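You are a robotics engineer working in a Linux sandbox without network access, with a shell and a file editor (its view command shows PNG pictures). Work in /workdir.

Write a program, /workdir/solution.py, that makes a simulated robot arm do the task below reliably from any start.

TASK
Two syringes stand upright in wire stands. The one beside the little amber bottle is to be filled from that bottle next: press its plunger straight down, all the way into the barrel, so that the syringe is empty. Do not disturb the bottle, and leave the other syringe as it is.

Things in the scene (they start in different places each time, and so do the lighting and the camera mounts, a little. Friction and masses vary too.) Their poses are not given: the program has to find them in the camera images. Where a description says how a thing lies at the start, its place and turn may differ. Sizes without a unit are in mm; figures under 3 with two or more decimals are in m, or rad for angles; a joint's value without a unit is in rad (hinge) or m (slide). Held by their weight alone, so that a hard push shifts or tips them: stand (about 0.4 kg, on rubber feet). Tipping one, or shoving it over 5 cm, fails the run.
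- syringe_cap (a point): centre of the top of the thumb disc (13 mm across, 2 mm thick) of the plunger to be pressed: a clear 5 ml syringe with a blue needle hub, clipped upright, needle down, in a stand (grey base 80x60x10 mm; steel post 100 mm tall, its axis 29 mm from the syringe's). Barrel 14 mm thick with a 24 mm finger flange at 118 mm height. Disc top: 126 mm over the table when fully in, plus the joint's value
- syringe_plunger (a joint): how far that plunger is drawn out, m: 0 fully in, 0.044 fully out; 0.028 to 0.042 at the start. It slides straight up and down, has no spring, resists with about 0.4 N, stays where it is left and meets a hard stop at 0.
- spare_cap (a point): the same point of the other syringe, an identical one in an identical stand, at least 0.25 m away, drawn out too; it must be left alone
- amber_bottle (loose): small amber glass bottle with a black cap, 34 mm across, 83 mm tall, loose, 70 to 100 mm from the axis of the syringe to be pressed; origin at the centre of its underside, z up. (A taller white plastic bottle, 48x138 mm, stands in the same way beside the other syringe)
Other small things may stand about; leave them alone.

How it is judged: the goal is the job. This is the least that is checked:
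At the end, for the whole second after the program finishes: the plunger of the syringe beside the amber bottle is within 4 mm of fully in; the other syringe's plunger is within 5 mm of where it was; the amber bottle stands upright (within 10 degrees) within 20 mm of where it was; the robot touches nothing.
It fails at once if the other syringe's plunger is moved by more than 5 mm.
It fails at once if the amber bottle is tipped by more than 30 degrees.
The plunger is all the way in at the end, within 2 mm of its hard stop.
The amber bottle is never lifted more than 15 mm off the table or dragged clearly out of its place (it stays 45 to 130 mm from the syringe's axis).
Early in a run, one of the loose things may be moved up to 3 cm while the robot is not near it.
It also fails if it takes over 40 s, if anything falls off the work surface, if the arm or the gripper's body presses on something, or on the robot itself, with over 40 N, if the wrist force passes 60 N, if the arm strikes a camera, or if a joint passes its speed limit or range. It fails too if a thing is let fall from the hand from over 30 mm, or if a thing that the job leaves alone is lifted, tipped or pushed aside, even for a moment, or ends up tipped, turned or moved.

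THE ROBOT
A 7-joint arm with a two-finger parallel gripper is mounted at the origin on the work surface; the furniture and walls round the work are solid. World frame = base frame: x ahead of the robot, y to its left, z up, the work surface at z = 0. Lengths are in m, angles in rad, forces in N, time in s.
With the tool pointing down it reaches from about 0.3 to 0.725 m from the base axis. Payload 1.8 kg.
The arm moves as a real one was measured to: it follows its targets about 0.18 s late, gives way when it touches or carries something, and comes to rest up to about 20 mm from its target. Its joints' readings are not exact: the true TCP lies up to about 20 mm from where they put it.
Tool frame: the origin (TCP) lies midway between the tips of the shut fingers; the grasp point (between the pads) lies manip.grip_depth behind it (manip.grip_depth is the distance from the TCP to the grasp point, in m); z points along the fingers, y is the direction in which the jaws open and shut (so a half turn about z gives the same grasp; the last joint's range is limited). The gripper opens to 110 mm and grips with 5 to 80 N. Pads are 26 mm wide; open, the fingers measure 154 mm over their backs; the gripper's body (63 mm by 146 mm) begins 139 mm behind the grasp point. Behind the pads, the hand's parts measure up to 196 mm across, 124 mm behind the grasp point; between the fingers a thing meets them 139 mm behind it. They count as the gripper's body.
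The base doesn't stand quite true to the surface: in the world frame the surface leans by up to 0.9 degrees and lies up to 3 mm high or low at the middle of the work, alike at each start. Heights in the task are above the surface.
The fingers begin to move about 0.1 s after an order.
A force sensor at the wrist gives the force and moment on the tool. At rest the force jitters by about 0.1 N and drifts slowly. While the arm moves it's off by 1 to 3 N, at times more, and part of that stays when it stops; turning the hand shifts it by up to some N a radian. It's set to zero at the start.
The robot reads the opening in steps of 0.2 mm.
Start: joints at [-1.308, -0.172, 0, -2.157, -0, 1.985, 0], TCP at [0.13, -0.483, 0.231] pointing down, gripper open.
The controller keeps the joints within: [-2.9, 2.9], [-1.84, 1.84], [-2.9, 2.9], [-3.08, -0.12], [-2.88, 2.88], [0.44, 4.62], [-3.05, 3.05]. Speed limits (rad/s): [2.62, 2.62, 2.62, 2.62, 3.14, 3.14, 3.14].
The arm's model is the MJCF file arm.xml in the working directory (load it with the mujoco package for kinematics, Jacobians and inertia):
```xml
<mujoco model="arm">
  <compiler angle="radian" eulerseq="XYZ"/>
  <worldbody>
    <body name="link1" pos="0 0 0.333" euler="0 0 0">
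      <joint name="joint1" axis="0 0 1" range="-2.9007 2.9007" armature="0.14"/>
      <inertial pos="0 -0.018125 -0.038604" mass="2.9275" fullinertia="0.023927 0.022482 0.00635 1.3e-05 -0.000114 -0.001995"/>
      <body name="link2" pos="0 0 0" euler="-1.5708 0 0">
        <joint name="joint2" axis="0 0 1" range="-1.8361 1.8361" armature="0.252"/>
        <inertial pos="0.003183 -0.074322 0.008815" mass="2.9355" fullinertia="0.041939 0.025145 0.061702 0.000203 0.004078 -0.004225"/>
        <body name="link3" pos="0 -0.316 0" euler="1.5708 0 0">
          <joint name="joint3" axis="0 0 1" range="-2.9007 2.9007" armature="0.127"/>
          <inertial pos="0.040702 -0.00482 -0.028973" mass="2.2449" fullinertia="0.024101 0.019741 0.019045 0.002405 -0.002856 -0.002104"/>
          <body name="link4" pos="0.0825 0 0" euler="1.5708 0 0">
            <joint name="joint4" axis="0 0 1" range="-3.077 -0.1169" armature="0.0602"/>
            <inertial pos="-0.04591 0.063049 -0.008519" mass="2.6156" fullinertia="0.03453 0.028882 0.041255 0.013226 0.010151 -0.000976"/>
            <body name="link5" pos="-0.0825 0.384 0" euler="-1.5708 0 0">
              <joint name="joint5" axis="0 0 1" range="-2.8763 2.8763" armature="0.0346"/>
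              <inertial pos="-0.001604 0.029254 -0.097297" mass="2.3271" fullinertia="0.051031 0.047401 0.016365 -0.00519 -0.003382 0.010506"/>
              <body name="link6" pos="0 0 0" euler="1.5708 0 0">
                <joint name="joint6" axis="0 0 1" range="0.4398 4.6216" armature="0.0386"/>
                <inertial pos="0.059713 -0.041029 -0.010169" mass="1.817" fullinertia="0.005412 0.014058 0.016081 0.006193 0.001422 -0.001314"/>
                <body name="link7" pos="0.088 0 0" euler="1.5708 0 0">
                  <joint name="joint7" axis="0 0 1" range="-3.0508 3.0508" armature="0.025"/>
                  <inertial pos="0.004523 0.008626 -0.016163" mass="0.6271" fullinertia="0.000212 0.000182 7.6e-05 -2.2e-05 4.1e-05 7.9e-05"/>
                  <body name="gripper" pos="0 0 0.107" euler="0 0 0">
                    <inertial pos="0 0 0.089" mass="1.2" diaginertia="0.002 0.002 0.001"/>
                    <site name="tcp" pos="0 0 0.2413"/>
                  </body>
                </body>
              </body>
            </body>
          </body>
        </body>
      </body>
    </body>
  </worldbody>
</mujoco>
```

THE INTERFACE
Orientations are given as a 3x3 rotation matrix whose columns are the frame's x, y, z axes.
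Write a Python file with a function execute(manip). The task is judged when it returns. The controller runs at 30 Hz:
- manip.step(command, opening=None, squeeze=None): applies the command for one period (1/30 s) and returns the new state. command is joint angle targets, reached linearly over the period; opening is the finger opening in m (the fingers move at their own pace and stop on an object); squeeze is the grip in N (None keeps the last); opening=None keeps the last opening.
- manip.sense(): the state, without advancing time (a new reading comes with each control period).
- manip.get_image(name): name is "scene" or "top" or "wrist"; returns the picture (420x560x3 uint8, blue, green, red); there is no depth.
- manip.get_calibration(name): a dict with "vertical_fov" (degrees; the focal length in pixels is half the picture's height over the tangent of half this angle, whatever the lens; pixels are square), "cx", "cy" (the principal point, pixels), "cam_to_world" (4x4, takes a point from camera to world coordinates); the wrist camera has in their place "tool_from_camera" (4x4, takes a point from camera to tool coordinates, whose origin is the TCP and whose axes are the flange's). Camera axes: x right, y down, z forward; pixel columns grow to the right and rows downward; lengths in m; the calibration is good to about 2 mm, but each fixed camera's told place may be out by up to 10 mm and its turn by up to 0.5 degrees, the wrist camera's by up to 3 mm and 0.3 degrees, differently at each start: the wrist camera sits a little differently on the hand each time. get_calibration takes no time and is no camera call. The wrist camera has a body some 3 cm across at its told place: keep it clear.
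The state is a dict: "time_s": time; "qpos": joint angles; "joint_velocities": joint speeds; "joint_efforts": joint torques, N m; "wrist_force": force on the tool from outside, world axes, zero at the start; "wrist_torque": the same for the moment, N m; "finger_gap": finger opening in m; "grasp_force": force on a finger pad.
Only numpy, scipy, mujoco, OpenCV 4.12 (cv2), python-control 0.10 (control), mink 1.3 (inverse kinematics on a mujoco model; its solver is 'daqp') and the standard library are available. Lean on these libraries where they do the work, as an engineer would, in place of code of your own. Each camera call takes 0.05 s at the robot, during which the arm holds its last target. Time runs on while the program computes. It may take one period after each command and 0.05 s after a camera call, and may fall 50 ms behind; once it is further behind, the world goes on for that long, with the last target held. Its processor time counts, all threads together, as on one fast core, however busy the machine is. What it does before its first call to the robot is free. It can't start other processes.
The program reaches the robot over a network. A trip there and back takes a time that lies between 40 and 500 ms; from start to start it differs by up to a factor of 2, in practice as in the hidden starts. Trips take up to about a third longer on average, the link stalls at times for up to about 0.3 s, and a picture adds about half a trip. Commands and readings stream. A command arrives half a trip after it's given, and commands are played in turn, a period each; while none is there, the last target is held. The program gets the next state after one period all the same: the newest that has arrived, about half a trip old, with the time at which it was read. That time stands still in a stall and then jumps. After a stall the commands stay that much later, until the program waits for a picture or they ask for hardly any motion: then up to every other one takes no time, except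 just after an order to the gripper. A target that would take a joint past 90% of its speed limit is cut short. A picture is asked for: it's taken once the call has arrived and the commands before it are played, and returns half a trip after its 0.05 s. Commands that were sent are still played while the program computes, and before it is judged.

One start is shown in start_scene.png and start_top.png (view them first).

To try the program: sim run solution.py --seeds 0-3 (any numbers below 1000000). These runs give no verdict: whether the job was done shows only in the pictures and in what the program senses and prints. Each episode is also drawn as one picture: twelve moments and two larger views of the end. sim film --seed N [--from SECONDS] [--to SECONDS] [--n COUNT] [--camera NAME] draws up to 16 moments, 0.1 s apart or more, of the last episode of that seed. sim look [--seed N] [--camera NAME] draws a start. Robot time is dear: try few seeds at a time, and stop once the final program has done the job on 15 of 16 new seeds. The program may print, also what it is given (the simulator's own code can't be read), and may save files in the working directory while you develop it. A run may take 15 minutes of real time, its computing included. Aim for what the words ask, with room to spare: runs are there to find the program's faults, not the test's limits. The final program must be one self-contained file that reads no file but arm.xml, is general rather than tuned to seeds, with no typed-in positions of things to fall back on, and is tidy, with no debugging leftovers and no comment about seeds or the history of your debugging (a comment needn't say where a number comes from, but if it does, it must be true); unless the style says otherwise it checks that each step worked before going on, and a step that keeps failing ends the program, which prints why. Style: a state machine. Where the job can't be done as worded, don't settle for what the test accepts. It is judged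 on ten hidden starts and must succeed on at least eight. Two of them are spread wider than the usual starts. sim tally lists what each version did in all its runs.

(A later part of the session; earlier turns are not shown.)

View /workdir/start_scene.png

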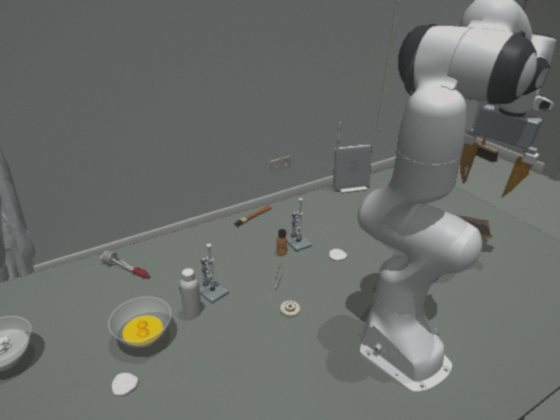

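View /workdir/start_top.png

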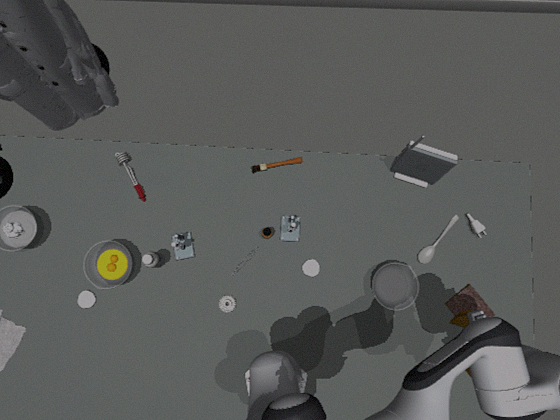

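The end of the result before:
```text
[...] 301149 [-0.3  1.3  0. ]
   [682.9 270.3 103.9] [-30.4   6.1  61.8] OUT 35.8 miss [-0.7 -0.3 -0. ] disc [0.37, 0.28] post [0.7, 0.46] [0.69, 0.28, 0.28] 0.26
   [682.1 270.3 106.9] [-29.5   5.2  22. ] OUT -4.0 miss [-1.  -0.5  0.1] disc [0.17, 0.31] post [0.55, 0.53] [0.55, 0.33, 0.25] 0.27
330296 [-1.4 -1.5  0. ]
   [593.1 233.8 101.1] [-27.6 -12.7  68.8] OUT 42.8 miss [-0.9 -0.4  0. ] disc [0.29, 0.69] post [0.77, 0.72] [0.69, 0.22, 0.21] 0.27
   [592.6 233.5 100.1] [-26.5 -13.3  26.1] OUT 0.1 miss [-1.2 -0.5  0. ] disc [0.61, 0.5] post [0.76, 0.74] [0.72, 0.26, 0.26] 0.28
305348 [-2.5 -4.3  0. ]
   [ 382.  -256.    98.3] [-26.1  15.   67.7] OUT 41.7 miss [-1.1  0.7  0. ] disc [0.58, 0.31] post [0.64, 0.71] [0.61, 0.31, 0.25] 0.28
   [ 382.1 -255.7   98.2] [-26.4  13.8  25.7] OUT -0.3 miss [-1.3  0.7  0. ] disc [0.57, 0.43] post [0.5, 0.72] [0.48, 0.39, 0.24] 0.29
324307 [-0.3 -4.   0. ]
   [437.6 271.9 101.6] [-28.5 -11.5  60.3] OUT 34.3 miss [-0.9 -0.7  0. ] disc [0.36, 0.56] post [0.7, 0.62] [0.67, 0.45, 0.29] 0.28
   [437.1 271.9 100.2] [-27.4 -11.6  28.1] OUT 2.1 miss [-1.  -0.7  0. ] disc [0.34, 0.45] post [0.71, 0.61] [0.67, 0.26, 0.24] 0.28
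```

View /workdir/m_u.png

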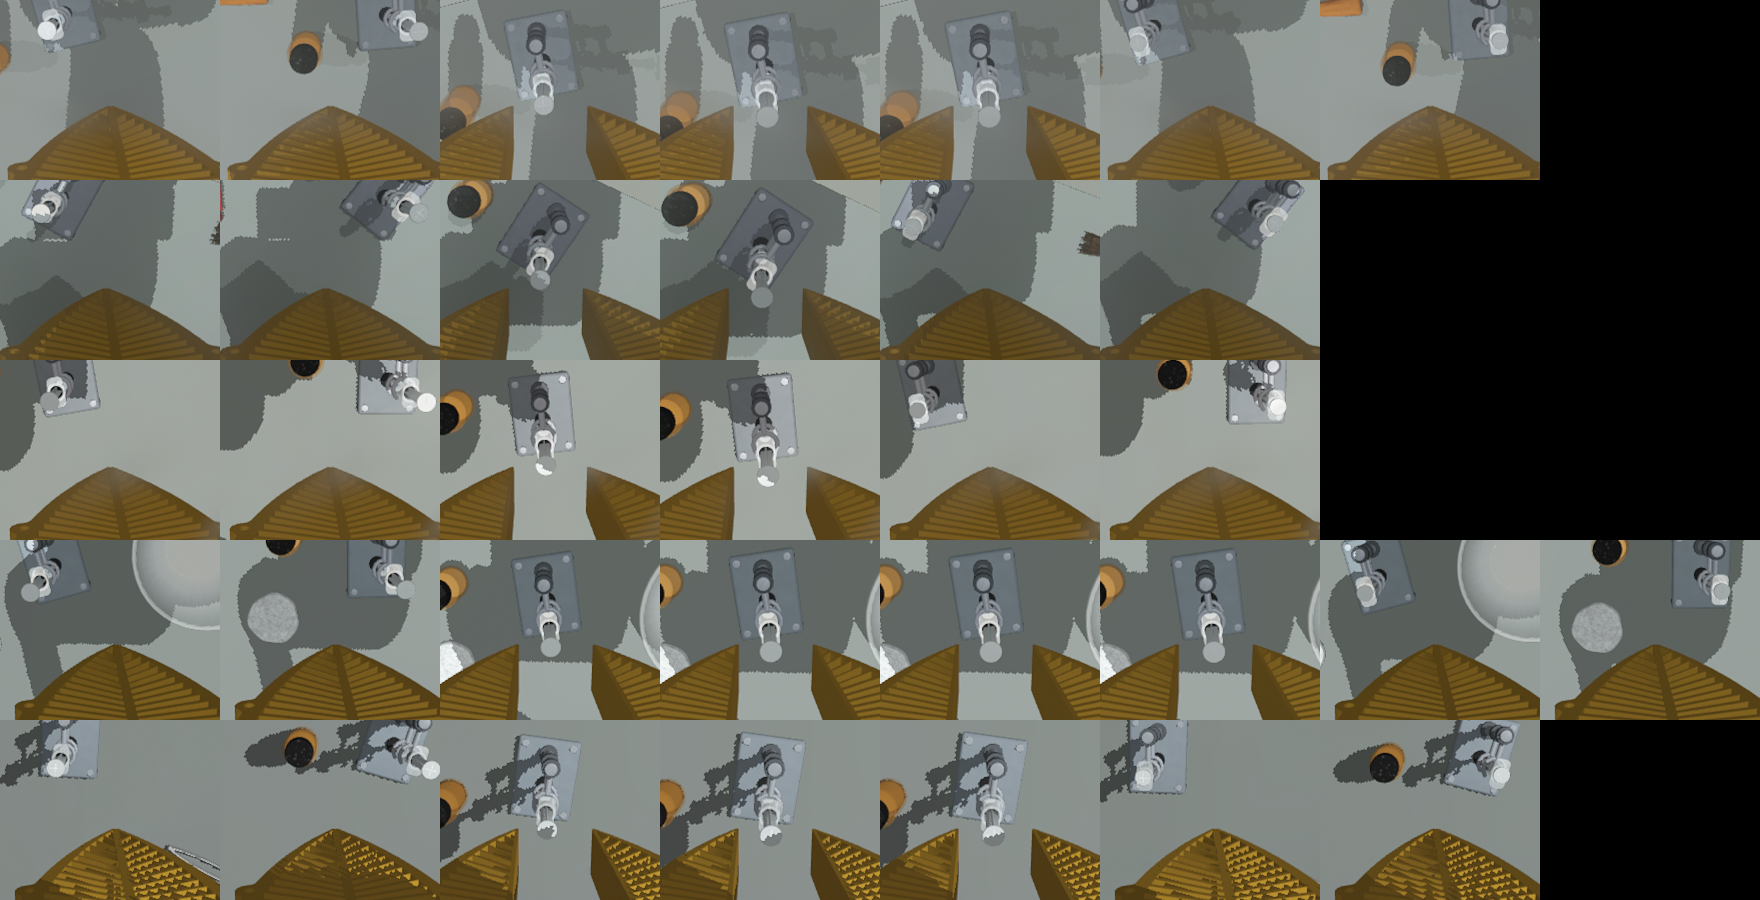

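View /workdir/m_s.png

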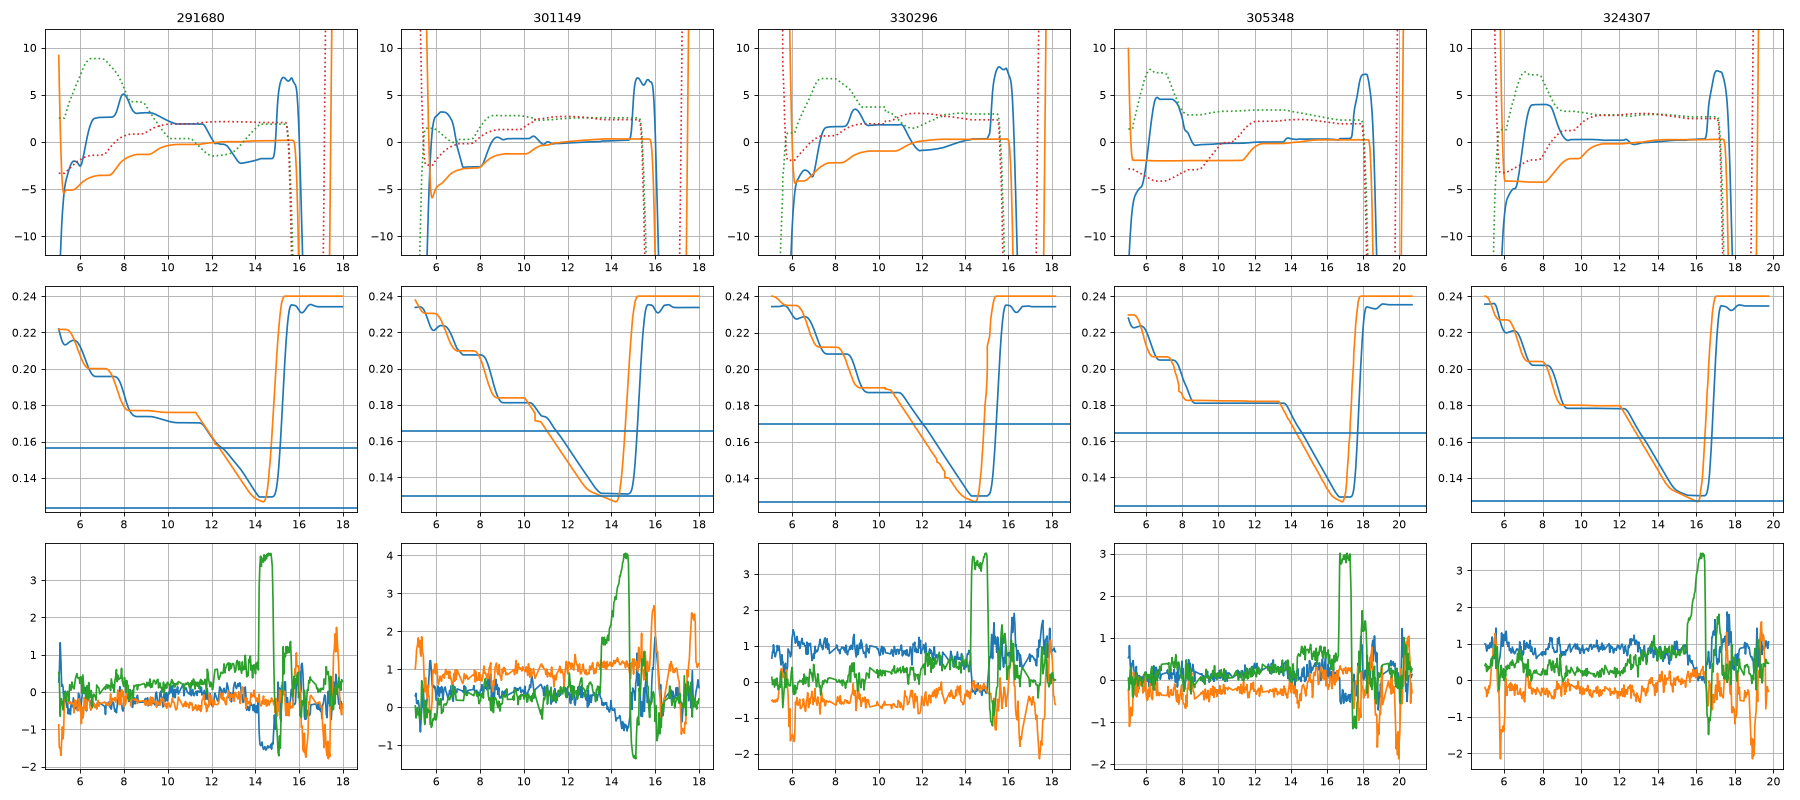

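```bash
cd /workdir; cat > ev3.py <<'E'
import sys,cv2,numpy as np,pickle,p1,glob, solution as S
np.set_printoptions(precision=2,suppress=True)
cal,log,shots,place,syr=pickle.load(open(f'd/r_301149.pkl','rb'))
for c,s in log[:100:3]: print(round(s['time_s'],2),s['wrist_force'],p1.fk(s['qpos'])[:3,3],round(s['joint_velocities'][0],2))
for f in glob.glob('d/r_*.pkl'):
    cal,log,shots,place,syr=pickle.load(open(f,'rb'))
    W=[s for s in shots if s[0]=='wrist'][:2]
    mount=np.array(cal['wrist']['tool_from_camera']); mount[:3,3]+=S.mount_error([s[1] for s in W],S.Camera(cal['wrist'],mount))
    V=[(np.log(im+np.float32(10)),S.Camera(cal['wrist'],p1.fk(st['qpos'])@mount)) for n,im,st in W]
    post,sh=S.find_post(V,place); H=.026+np.arange(.015,.052,.002)
    sc=np.mean([[S.circle_map(v,post+s+(0,0,h),.013,.035) for h in H] for v,s in zip(V,sh)],0)
    I=np.indices(sc.shape); sc[abs(np.hypot(I[1]-70,I[2]-70)*.0005-.029)>.005]=-1
    b=np.unravel_index(sc.argmax(),sc.shape)
    print(f,round(sc.max(),2),round(sc[np.hypot(I[1]-b[1],I[2]-b[2])>8].max(),2),round(sc[abs(I[0]-b[0])>4].max(),2))
E
python ev3.py
```

```text
0.25 [ 0.04 -0.07 -0.06] [ 0.13 -0.48  0.23] -0.0
0.35 [-0.06 -0.11  0.08] [ 0.13 -0.48  0.23] 0.0
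0.46 [0.13 0.2  0.17] [ 0.13 -0.48  0.23] 0.0
0.56 [-0.12  0.03 -0.21] [ 0.13 -0.48  0.23] 0.0
0.66 [-0.75 -0.27  0.02] [ 0.13 -0.48  0.23] 0.06
0.76 [-1.34 -0.77  0.12] [ 0.14 -0.48  0.23] 0.18
0.86 [-1.82  0.09 -0.37] [ 0.15 -0.48  0.23] 0.36
0.96 [-1.12  0.1   0.04] [ 0.17 -0.47  0.23] 0.54
1.06 [-1.39 -0.38  0.54] [ 0.2  -0.47  0.24] 0.72
1.16 [-0.13 -1.24 -0.66] [ 0.25 -0.46  0.24] 0.88
1.25 [-1.13 -1.71  0.64] [ 0.29 -0.44  0.25] 1.02
1.36 [ 0.71 -2.31  1.06] [ 0.35 -0.42  0.26] 1.15
1.46 [-1.11 -1.76 -0.29] [ 0.4  -0.38  0.27] 1.25
1.56 [ 0.54 -0.85  0.55] [ 0.46 -0.33  0.27] 1.31
1.66 [ 1.78  0.02 -0.05] [ 0.51 -0.27  0.28] 1.34
1.66 [ 1.78  0.02 -0.05] [ 0.51 -0.27  0.28] 1.34
1.86 [3.32 6.09 1.46] [ 0.59 -0.14  0.27] 1.04
1.96 [ 1.5   3.82 -1.02] [ 0.61 -0.09  0.27] 0.55
2.06 [ 0.31 -1.93 -0.89] [ 0.62 -0.06  0.26] 0.62
2.16 [ 0.82 -2.56  0.28] [ 0.63 -0.01  0.26] 0.89
2.26 [1.95 1.65 0.52] [0.63 0.05 0.26] 1.0
2.36 [ 1.01  3.55 -0.68] [0.63 0.11 0.25] 0.89
2.46 [0.45 3.87 0.7 ] [0.63 0.16 0.24] 0.67
2.56 [-0.47  3.59 -1.16] [0.63 0.19 0.24] 0.43
2.66 [ 0.14  3.52 -0.49] [0.62 0.21 0.23] 0.22
2.76 [-0.37  2.75 -0.72] [0.62 0.22 0.23] 0.07
2.86 [-0.07  1.36 -0.23] [0.62 0.23 0.23] 0.0
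2.96 [0.52 1.02 0.06] [0.62 0.22 0.23] -0.0
3.23 [0.3  0.89 0.1 ] [0.62 0.22 0.23] -0.0
3.33 [0.13 0.88 0.19] [0.62 0.22 0.23] 0.0
3.43 [0.23 0.83 0.15] [0.62 0.22 0.23] 0.0
3.53 [0.86 0.1  0.14] [0.62 0.22 0.23] 0.06
3.62 [ 0.69 -0.71  0.05] [0.62 0.23 0.23] 0.17
3.73 [1.27 0.15 0.3 ] [0.61 0.25 0.23] 0.31
d/r_324307.pkl 0.46 0.21 0.28
d/r_301149.pkl 0.31 0.13 0.13
d/r_311901.pkl 0.47 0.23 0.28
d/r_305348.pkl 0.44 0.26 0.26
d/r_328616.pkl 0.51 0.18 0.23
d/r_330296.pkl 0.5 0.3 0.3
d/r_291680.pkl 0.56 0.24 0.24
d/r_313868.pkl 0.58 0.23 0.26
d/r_299257.pkl 0.47 0.2 0.2
```

```bash
cd /workdir; cat solution.py; awk 'length>120' solution.py; python -m pyflakes solution.py
```

```text
"""Press home the plunger of the syringe that stands beside the amber bottle.

LOCATE  the top camera finds the amber bottle and the stand beside it
SURVEY  two wrist pictures give the thumb disc and the top of the stand's post in space
ALIGN   the fingertips come down to just above the disc, corrected by the wrist camera
PRESS   the shut fingertips go straight down until the wrist feels the hard stop
VERIFY  two more wrist pictures measure the disc's height over the post

Lengths are in m. Points seen by the wrist camera are placed with the joint readings, so they share
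the fingertips' error, which then cancels.
"""
import itertools
from collections import Counter, namedtuple
from enum import Enum, auto

import cv2
import mink
import mujoco
import numpy as np

PERIOD = 1 / 30
IMAGE_HEIGHT = 420

# The things
BOTTLE_WIDTH, BOTTLE_HEIGHT = 0.034, 0.083
BOTTLE_RANGE = (0.035, 0.14)        # from the syringe, allowing for a bottle that has been moved
BASE_SIZE = (0.080, 0.060, 0.010)
POST_WIDTH, POST_HEIGHT, POST_OFFSET = 0.010, 0.100, 0.029
DISC_WIDTH, DISC_HOME, STROKE = 0.013, 0.126, 0.044
TIP_HALF_WIDTH = 0.009              # of the fingertips, along the tool's x

# Vision
MIN_STAND_CONTRAST = 0.02
CELL = 0.0005                       # of the plan views in which circles are sought
RIM_INSET = 0.0002                  # a circle's edge shows this far inside its true radius
EDGE_CONTRAST = 0.008               # slope of log brightness, per cell, that counts as half an edge
MIN_CIRCLE_SCORE, MIN_AIM_SCORE = 0.2, 0.3

# Motion
SURVEY_HEIGHT = 0.24
SURVEY_BACK, SURVEY_SIDE = 0.035, 0.05
PEEK_OPENING = 0.04                 # lets the wrist camera see the disc between the fingers
HOVER = 0.016                       # fingertips over the disc at the last look
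AIM_TOLERANCE = (0.003, 0.0015)     # along and across the fingertips' edge
TRIM_GAIN, TRIM_LIMIT = 1.2, 0.02   # integral action against joint friction, 1/s and m
PRESS_SPEED, CREEP_SPEED = 0.018, 0.005
TOUCH_FORCE, STOP_FORCE = 1.2, 2.5  # N
FORCE_LIMIT, SIDE_FORCE_LIMIT = 12.0, 3.5
HOME_TOLERANCE = 0.003              # for the camera's check; the hard stop itself is found by feel

MAX_FAILURES = 3                    # of any one step
DEADLINE = 38.0

Syringe = namedtuple("Syringe", "disc post")


class StepFailed(Exception):
    """A step's check did not pass; resume names the state to go on from, if not the usual one."""

    def __init__(self, reason, resume=None):
        super().__init__(reason)
        self.resume = resume


class Camera:
    """A pinhole camera at a pose (4x4, camera to some outer frame)."""

    def __init__(self, calibration, pose):
        self.focal = IMAGE_HEIGHT / 2 / np.tan(np.radians(calibration["vertical_fov"]) / 2)
        self.centre = np.array([calibration["cx"], calibration["cy"]])
        self.rotation, self.position = np.array(pose)[:3, :3], np.array(pose)[:3, 3]

    def project(self, points):
        local = (np.asarray(points) - self.position) @ self.rotation
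        return self.centre + self.focal * local[..., :2] / local[..., 2:]

    def ray(self, pixel):
        direction = self.rotation @ np.append((np.asarray(pixel) - self.centre) / self.focal, 1.0)
        return direction / np.linalg.norm(direction)

    def at_height(self, pixel, height):
        ray = self.ray(pixel)
        return self.position + ray * (height - self.position[2]) / ray[2]

    def plan_view(self, image, height, corner, shape, scale):
        """The picture as it falls on a level plane: rows run along +x from corner, columns along +y."""
        cells = np.float32([[0, 0], [shape[1], 0], [shape[1], shape[0]], [0, shape[0]]])
        points = np.column_stack([corner + cells[:, ::-1] * scale, np.full(4, height)])
        warp = cv2.getPerspectiveTransform(cells, np.float32(self.project(points)))
        return cv2.warpPerspective(image, warp, shape[::-1], flags=cv2.INTER_LINEAR | cv2.WARP_INVERSE_MAP,
                                   borderMode=cv2.BORDER_REPLICATE)


def blueness(image):
    """Log ratio of blue to the other colours; shadows hardly change it."""
    logs = np.log(cv2.GaussianBlur(image.astype(np.float32), (0, 0), 1.0) + 4)
    return logs[..., 0] - (logs[..., 1] + logs[..., 2]) / 2


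def find_amber_bottles(image, camera):
    """Bottle-sized amber blobs with a black cap, as pairs of place (x, y) and likeness."""
    smooth = cv2.GaussianBlur(image, (0, 0), 0.7)
    hue, saturation, value = cv2.split(cv2.cvtColor(smooth, cv2.COLOR_BGR2HSV))
    amber = (hue >= 6) & (hue <= 26) & (saturation > 75) & (value > 20)
    count, labels, stats, centres = cv2.connectedComponentsWithStats(amber.astype(np.uint8))
    warm = smooth[..., 2].astype(float) - smooth[..., 0]
    coarse = cv2.GaussianBlur(smooth.astype(np.float32), (0, 0), 1.2)
    bottles = []
    for i in range(1, count):
        body = camera.at_height(centres[i], BOTTLE_HEIGHT / 2)
        pixel_size = np.linalg.norm(body - camera.position) / camera.focal
        extent = stats[i, 2:4].max() * pixel_size
        if not 0.5 * BOTTLE_WIDTH < extent < 1.6 * BOTTLE_WIDTH or stats[i, cv2.CC_STAT_AREA] < 8:
            continue
        distance = np.hypot(*(np.indices(value.shape).T - centres[i][::-1]).T) * pixel_size
        surroundings = np.median(value[distance < 0.055])
        row, column = np.unravel_index(np.where(distance < 0.025, coarse.max(axis=2), np.inf).argmin(), value.shape)
        cap = coarse[row, column] / surroundings
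        warmth = np.percentile(warm[labels == i], 80) / surroundings
        if warmth > 0.29 and cap.max() < 0.72 and abs(cap[2] - cap[0]) < 0.1:
            bottles.append((camera.at_height((column, row), BOTTLE_HEIGHT)[:2], min(warmth, 0.6) - cap.max()))
    return bottles


def find_stand(image, camera, bottle):
    """The best match to a stand's blue-grey base round the bottle: its centre (x, y) and its contrast."""
    scale, half = 0.0025, 88
    corner = bottle - half * scale
    blue = camera.plan_view(blueness(image), BASE_SIZE[2], corner, (2 * half, 2 * half), scale)
    blue = np.clip(blue - np.median(blue), -0.01, 0.1)
    x, y = np.mgrid[-26:27, -26:27] * scale
    match = np.full(blue.shape, -np.inf, np.float32)
    for turn in np.radians(np.arange(0, 180, 15)):
        outside = np.maximum(abs(x * np.cos(turn) + y * np.sin(turn)) - BASE_SIZE[0] / 2,
                             abs(y * np.cos(turn) - x * np.sin(turn)) - BASE_SIZE[1] / 2)
        base, rim = outside <= 0, (outside > 0) & (outside < 0.012)
        match = np.maximum(match, cv2.filter2D(blue, -1, np.float32(base / base.sum() - rim / rim.sum())))
    distance = np.hypot(*(np.indices(blue.shape) - half)) * scale
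    match[(distance < BOTTLE_RANGE[0]) | (distance > BOTTLE_RANGE[1])] = -np.inf
    best = np.unravel_index(match.argmax(), match.shape)
    return corner + np.array(best) * scale, float(match[best])


def circle_map(view, near, diameter, spread):
    """How well a plain level circle fits, up to 1, on a square grid of cells round a point and at its height.

    Only the direction of the edges counts, not their sign, since a shadow can turn the contrast over.
    """
    image, camera = view
    size = int(diameter / 2 / CELL) + 4
    half = int(spread / CELL) + size
    plan = camera.plan_view(image, near[2], near[:2] - half * CELL, (2 * half + 1,) * 2, CELL)
    plan = cv2.GaussianBlur(plan, (0, 0), 0.8)
    d_row, d_column = (cv2.Sobel(plan, -1, *order, scale=1 / 8) for order in ((0, 1), (1, 0)))
    mean = np.full((1, 3), 1 / 3)
    along, across, mixed = (cv2.transform(product, mean) for product in (d_row ** 2, d_column ** 2, d_row * d_column))
    weight = 1 / (cv2.dilate(along + across, np.ones((3, 3))) + EDGE_CONTRAST ** 2)

    rows, columns = np.mgrid[-size:size + 1, -size:size + 1].astype(np.float32)
    beyond = np.hypot(rows, columns) - (diameter / 2 - RIM_INSET) / CELL
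    angle = np.arctan2(columns, rows)
    ring, inside = np.exp(-0.5 * (beyond / 0.6) ** 2), np.float32(beyond < -3.5)
    score = (cv2.filter2D((along - across) * weight, -1, ring * np.cos(2 * angle) / ring.sum())
             + cv2.filter2D(2 * mixed * weight, -1, ring * np.sin(2 * angle) / ring.sum())
             - cv2.filter2D((along + across) * weight, -1, 0.5 * inside / inside.sum()))
    return score[size:-size, size:-size]


def refine(score, index):
    """The place of a peak of a score array to a fraction of a cell, measured from the array's middle."""
    peak = np.array(index) - (np.array(score.shape) - 1) / 2
    for axis, step in enumerate(np.eye(score.ndim, dtype=int)):
        if 0 < index[axis] < score.shape[axis] - 1:
            before, at, after = (score[tuple(index + k * step)] for k in (-1, 0, 1))
            peak[axis] += np.clip((after - before) / (2 * (2 * at - before - after) + 1e-9), -0.5, 0.5)
    return peak


def find_circles(view, near, diameter, spread):
    """The few best level circles near a point and at its height, as pairs of score and point."""
    score = circle_map(view, near, diameter, spread)
    peaks = np.argwhere((score == cv2.dilate(score, np.ones((9, 9)))) & (score > MIN_CIRCLE_SCORE))
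    best = sorted(peaks, key=lambda index: -score[tuple(index)])[:6]
    return [(score[tuple(index)], near + np.append(refine(score, index) * CELL, 0)) for index in best]


def find_post(views, place):
    """The top of a stand's post near a place (x, y), and for each view the small shift that makes it agree."""
    near = np.append(place, POST_HEIGHT)
    origins = [camera.position for _, camera in views]
    found = []
    for circles in itertools.product(*(find_circles(view, near, POST_WIDTH, 0.09) for view in views)):
        scores, points = zip(*circles)
        rays = [point - origin for point, origin in zip(points, origins)]
        normals = [np.eye(3) - np.outer(ray, ray) / (ray @ ray) for ray in rays]
        post = np.linalg.solve(sum(normals), sum(normal @ origin for normal, origin in zip(normals, origins)))
        shifts = [normal @ (origin - post) for normal, origin in zip(normals, origins)]
        if np.linalg.norm(shifts[0]) < 0.003 and abs(post[2] - POST_HEIGHT) < 0.035:
            found.append((sum(scores), post, shifts))
    if not found:
        raise StepFailed("the wrist camera does not see the stand's post")
    return max(found, key=lambda candidate: candidate[0])[1:]


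def find_syringe(views, place, least_out):
    """The post near a place (x, y), and the thumb disc that fits best in all views beside and above it.

    Asking that the plunger be at least least_out keeps the barrel's rim from passing for the disc.
    """
    post, shifts = find_post(views, place)
    layer = 0.002
    heights = DISC_HOME - POST_HEIGHT + np.arange(least_out, STROKE + 0.008, layer)
    score = np.mean([[circle_map(view, post + shift + (0, 0, height), DISC_WIDTH, POST_OFFSET + 0.006)
                      for height in heights] for view, shift in zip(views, shifts)], axis=0)
    distance = np.hypot(*(np.indices(score.shape[1:]) - score.shape[1] // 2)) * CELL
    allowed = np.where(abs(distance - POST_OFFSET) < 0.005, score, -1)
    best = np.unravel_index(allowed.argmax(), score.shape)
    if score[best] < MIN_CIRCLE_SCORE:
        raise StepFailed("the wrist camera does not see the thumb disc")
    up, *level = refine(score, best)
    return Syringe(post + np.append(np.array(level) * CELL, heights.mean() + up * layer), post)


def plunger_out(syringe):
    """How far the plunger is drawn out, from the disc's height over the post."""
    return syringe.disc[2] - syringe.post[2] - (DISC_HOME - POST_HEIGHT)


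def mount_error(images, camera):
    """Where the wrist camera really sits less where it is told to, from the shut fingertips' near corner."""
    corner = np.array([TIP_HALF_WIDTH, 0.0, 0.0])
    left, top = np.int32(camera.project(corner)) - 20
    finger = np.ones((40, 40), bool)
    for image in images:
        window = image[top:top + 40, left:left + 40].astype(float)
        orange = window[..., 2] - window[..., 0]
        finger &= orange > max(12, 0.5 * np.median(orange[-6:, 12:28]))
    rows, columns = np.nonzero(cv2.morphologyEx(np.uint8(finger), cv2.MORPH_OPEN, np.ones((3, 3))))
    if len(rows):
        apex = (left + columns[rows < rows.min() + 4].mean(), top + rows.min() - 0.5)
        error = corner - camera.at_height(apex, 0.0)
        if np.linalg.norm(error) < 0.008:
            return error
    raise StepFailed("the wrist camera does not see the fingertips where they should be")


def heading(point):
    """The hand's level axes over a point, as rows: outward from the base, and to the left."""
    outward = point[:2] / np.linalg.norm(point[:2])
    return np.array([outward, [-outward[1], outward[0]]])


def ease(duration):
    """Minimum-jerk progress from 0 to 1, one value a period."""
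    share = np.linspace(0, 1, int(duration / PERIOD) + 1)[1:]
    return share ** 3 * (10 - 15 * share + 6 * share ** 2)


class Arm:
    """Moves the TCP with the fingers pointing down and the wrist camera on the side away from the base."""

    def __init__(self, manip):
        model = mujoco.MjModel.from_xml_path("arm.xml")
        self.commanded, self.measured = mink.Configuration(model), mink.Configuration(model)
        self.tool_task = mink.FrameTask("tcp", "site", position_cost=1.0, orientation_cost=1.0, lm_damping=1.0)
        self.elbow_task = mink.PostureTask(model, cost=[0, 0, 0.05, 0, 0, 0, 0])
        self.elbow_task.set_target(np.zeros(7))
        self.limits = [mink.ConfigurationLimit(model)]
        self.manip = manip
        self.state = manip.sense()
        self.commanded.update(self.state["qpos"])
        self.target = self.position()
        self.opening = None
        self.calibration = manip.get_calibration("wrist")
        self.mount = np.array(self.calibration["tool_from_camera"])

    def pose(self):
        self.measured.update(self.state["qpos"])
        return self.measured.get_transform_frame_to_world("tcp", "site").as_matrix()

    def position(self):
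        return self.pose()[:3, 3]

    def step(self, target):
        self.target = np.array(target)
        (cos, sin), _ = heading(self.target)
        rotation = mink.SO3.from_matrix(np.array([[cos, sin, 0], [sin, -cos, 0], [0, 0, -1.0]]))
        self.tool_task.set_target(mink.SE3.from_rotation_and_translation(rotation, self.target))
        for _ in range(2):
            change = mink.solve_ik(self.commanded, [self.tool_task, self.elbow_task], 1.0, "daqp",
                                   damping=1e-4, limits=self.limits)
            self.commanded.integrate_inplace(change, 1.0)
        self.state = self.manip.step(self.commanded.q, opening=self.opening)

    def hold(self, duration):
        for _ in range(int(duration / PERIOD)):
            self.step(self.target)

    def move(self, goal, arch=0.0):
        """Go round the base to a goal, rising by arch on the way."""
        start, end = (np.array([np.arctan2(p[1], p[0]), np.hypot(p[0], p[1]), p[2]]) for p in (self.target, goal))
        turn, length = abs(end[0] - start[0]), np.linalg.norm((end - start)[1:])
        for share in ease(max(0.7 + turn, 0.5 + length / 0.2)):
            azimuth, radius, height = start + share * (end - start)
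            self.step([radius * np.cos(azimuth), radius * np.sin(azimuth), height + arch * np.sin(np.pi * share)])

    def steer(self, place, rise):
        """Rise for one period while trimming the target so that the TCP comes over a place (x, y)."""
        trim = self.target[:2] - place + TRIM_GAIN * PERIOD * (place - self.position()[:2])
        self.step(np.append(place + np.clip(trim, -TRIM_LIMIT, TRIM_LIMIT), self.target[2] + rise))

    def descend(self, goal, duration):
        """Bring the measured TCP down to a goal that lies nearly under it."""
        start = self.position()
        progress = ease(duration)
        for rise in np.diff(progress, prepend=0.0) * (goal[2] - start[2]):
            self.steer(goal[:2], rise)

    def look(self):
        """A wrist picture taken at rest, with the hand's pose."""
        self.hold(0.4)
        image = self.manip.get_image("wrist")
        self.state = self.manip.sense()
        for _ in range(30):
            if np.abs(self.state["joint_velocities"]).max() < 0.015:
                return image, self.pose()
            self.step(self.target)
        raise StepFailed("the arm does not come to rest")

    def view(self, image, pose):
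        """A picture as log brightness, with the camera that took it."""
        return np.log(image + np.float32(10)), Camera(self.calibration, pose @ self.mount)

    def shut(self):
        self.opening = 0.0
        for _ in range(60):
            self.step(self.target)
            if self.state["finger_gap"] < 0.002:
                return
        raise StepFailed("the fingers do not shut")


class State(Enum):
    LOCATE = auto()
    SURVEY = auto()
    ALIGN = auto()
    PRESS = auto()
    VERIFY = auto()
    DONE = auto()


class Job:
    """The state machine: each step returns the next state, or raises StepFailed."""

    def __init__(self, manip):
        self.manip, self.arm = manip, Arm(manip)
        self.place = self.syringe = None
        self.pressed = False
        self.failures = Counter()

    def run(self):
        # For each state: its step, where to go on from if it fails, and the time to allow for it
        steps = {State.LOCATE: (self.locate, State.LOCATE, 2),
                 State.SURVEY: (self.survey, State.SURVEY, 5),
                 State.ALIGN: (self.align, State.SURVEY, 8),
                 State.PRESS: (self.press, State.SURVEY, 8),
                 State.VERIFY: (self.verify, State.VERIFY, 4)}
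        state = State.LOCATE
        while state is not State.DONE:
            step, recovery, duration = steps[state]
            if self.arm.state["time_s"] + duration > DEADLINE:
                return self.give_up(f"no time left for {state.name}")
            try:
                state = step()
            except StepFailed as failure:
                print(f"{state.name} failed: {failure}")
                self.failures[state] += 1
                if self.failures[state] == MAX_FAILURES:
                    return self.give_up(f"{state.name} keeps failing: {failure}")
                self.withdraw()
                state = failure.resume or recovery

    def give_up(self, reason):
        print(f"Giving up: {reason}")
        self.withdraw()

    def withdraw(self):
        if self.arm.target[2] < SURVEY_HEIGHT - 0.02:
            self.arm.move(np.append(self.arm.target[:2], SURVEY_HEIGHT))

    def locate(self):
        calibration = self.manip.get_calibration("top")
        camera = Camera(calibration, calibration["cam_to_world"])
        image = self.manip.get_image("top")
        hand = camera.at_height(camera.project(self.arm.position()), BOTTLE_HEIGHT)[:2]
        candidates = []
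        for bottle, likeness in find_amber_bottles(image, camera):
            if np.linalg.norm(bottle - hand) < 0.15:  # the fingers are amber too
                continue
            stand, contrast = find_stand(image, camera, bottle)
            if contrast > MIN_STAND_CONTRAST:
                candidates.append((likeness + 10 * contrast, stand))
        if not candidates:
            raise StepFailed("the top camera does not see an amber bottle beside a stand")
        self.place = max(candidates, key=lambda candidate: candidate[0])[1]
        return State.SURVEY

    def look_from_both_sides(self):
        """Two wrist pictures of the place; after a failure they are taken from a little further back."""
        back = SURVEY_BACK + 0.015 * (self.failures[State.SURVEY] + self.failures[State.VERIFY])
        self.arm.opening = 0.0
        pictures = []
        for side in (-SURVEY_SIDE, SURVEY_SIDE):
            goal = np.append(self.place + np.array([-back, side]) @ heading(self.place), SURVEY_HEIGHT)
            self.arm.move(goal, arch=0.05 if np.linalg.norm(goal - self.arm.target) > 0.2 else 0.0)
            pictures.append(self.arm.look())
        return pictures

    def measure(self, pictures):
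        """Place the syringe from two pictures; returns how far its plunger is out."""
        views = [self.arm.view(*picture) for picture in pictures]
        self.syringe = find_syringe(views, self.place, least_out=-0.004 if self.pressed else 0.015)
        self.place = self.syringe.disc[:2]
        return plunger_out(self.syringe)

    def survey(self):
        pictures = self.look_from_both_sides()
        self.arm.mount[:3, 3] += mount_error([image for image, _ in pictures],
                                             Camera(self.arm.calibration, self.arm.mount))
        out = self.measure(pictures)
        print(f"Syringe at {self.place.round(3)}, plunger {1000 * out:.1f} mm out")
        return State.ALIGN

    def aim(self):
        """Place the disc afresh; returns how far the TCP is off it, along and across.

        The fingers' shadow can hide the disc, so the post's top serves when it is the clearer of the two.
        """
        view = self.arm.view(*self.arm.look())
        sightings = [(score, seen - point)
                     for point, diameter in zip(self.syringe, (DISC_WIDTH, POST_WIDTH))
                     for score, seen in find_circles(view, point, diameter, 0.012)]
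        score, shift = max(sightings, key=lambda sighting: sighting[0], default=(0.0, None))
        if score < MIN_AIM_SCORE:
            raise StepFailed("the syringe is not seen between the fingers")
        self.place = (self.syringe.disc + shift)[:2]
        return heading(self.place) @ (self.place - self.arm.position()[:2])

    def align(self):
        arm, height = self.arm, self.syringe.disc[2]
        arm.opening = PEEK_OPENING
        arm.move(np.append(self.place, height + 0.065))
        arm.hold(0.3)
        arm.descend(np.append(self.place, height + 0.035), 1.2)
        self.aim()
        arm.descend(np.append(self.place, height + HOVER), 1.2)
        for _ in range(3):
            miss = self.aim()
            if np.all(abs(miss) < AIM_TOLERANCE):
                break
            arm.descend(np.append(self.place, height + HOVER), 1.2)
        else:
            raise StepFailed(f"the fingertips stay {(1000 * miss).round(1)} mm off the disc")
        if arm.position()[2] < height + HOVER / 2:
            raise StepFailed("the fingertips are too low to shut over the disc")
        arm.shut()
        return State.PRESS

    def press(self):
        arm = self.arm
        home = self.syringe.post[2] + DISC_HOME - POST_HEIGHT
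        self.pressed = True
        forces, heights = [], []

        def record():
            forces.append(arm.state["wrist_force"])
            heights.append(arm.position()[2])

        for _ in range(6):
            arm.steer(self.place, 0.0)
            record()
        zero = np.mean(forces, axis=0)
        while True:
            force = np.mean(forces[-3:], axis=0) - zero
            to_go = heights[-1] - home
            if force[2] > STOP_FORCE and heights[-6] - heights[-1] < 0.0004:
                break
            if force[2] > FORCE_LIMIT or np.linalg.norm(force[:2]) > SIDE_FORCE_LIMIT:
                raise StepFailed(f"unexpected force of {force.round(1)} N")
            if to_go < -0.012 or arm.target[2] < home - 0.035:
                raise StepFailed("no hard stop is felt")
            rise = -PERIOD * np.interp(to_go, (0.007, 0.016), (CREEP_SPEED, PRESS_SPEED))
            if force[2] < TOUCH_FORCE:
                arm.steer(self.place, rise)
            else:  # under load, trimming would push the stand sideways
                arm.step(arm.target + (0, 0, rise))
            record()
        if to_go > 0.012:
            raise StepFailed(f"stopped {1000 * to_go:.0f} mm short")
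        print(f"Hard stop felt with {force[2]:.1f} N, {1000 * to_go:+.1f} mm from where it was expected")
        self.withdraw()
        return State.VERIFY

    def verify(self):
        out = self.measure(self.look_from_both_sides())
        if out > HOME_TOLERANCE:
            raise StepFailed(f"the plunger is still {1000 * out:.1f} mm out", resume=State.ALIGN)
        print(f"Done: the plunger measures {1000 * out:+.1f} mm from fully in")
        return State.DONE


def execute(manip):
    cv2.setNumThreads(1)
    Job(manip).run()
```

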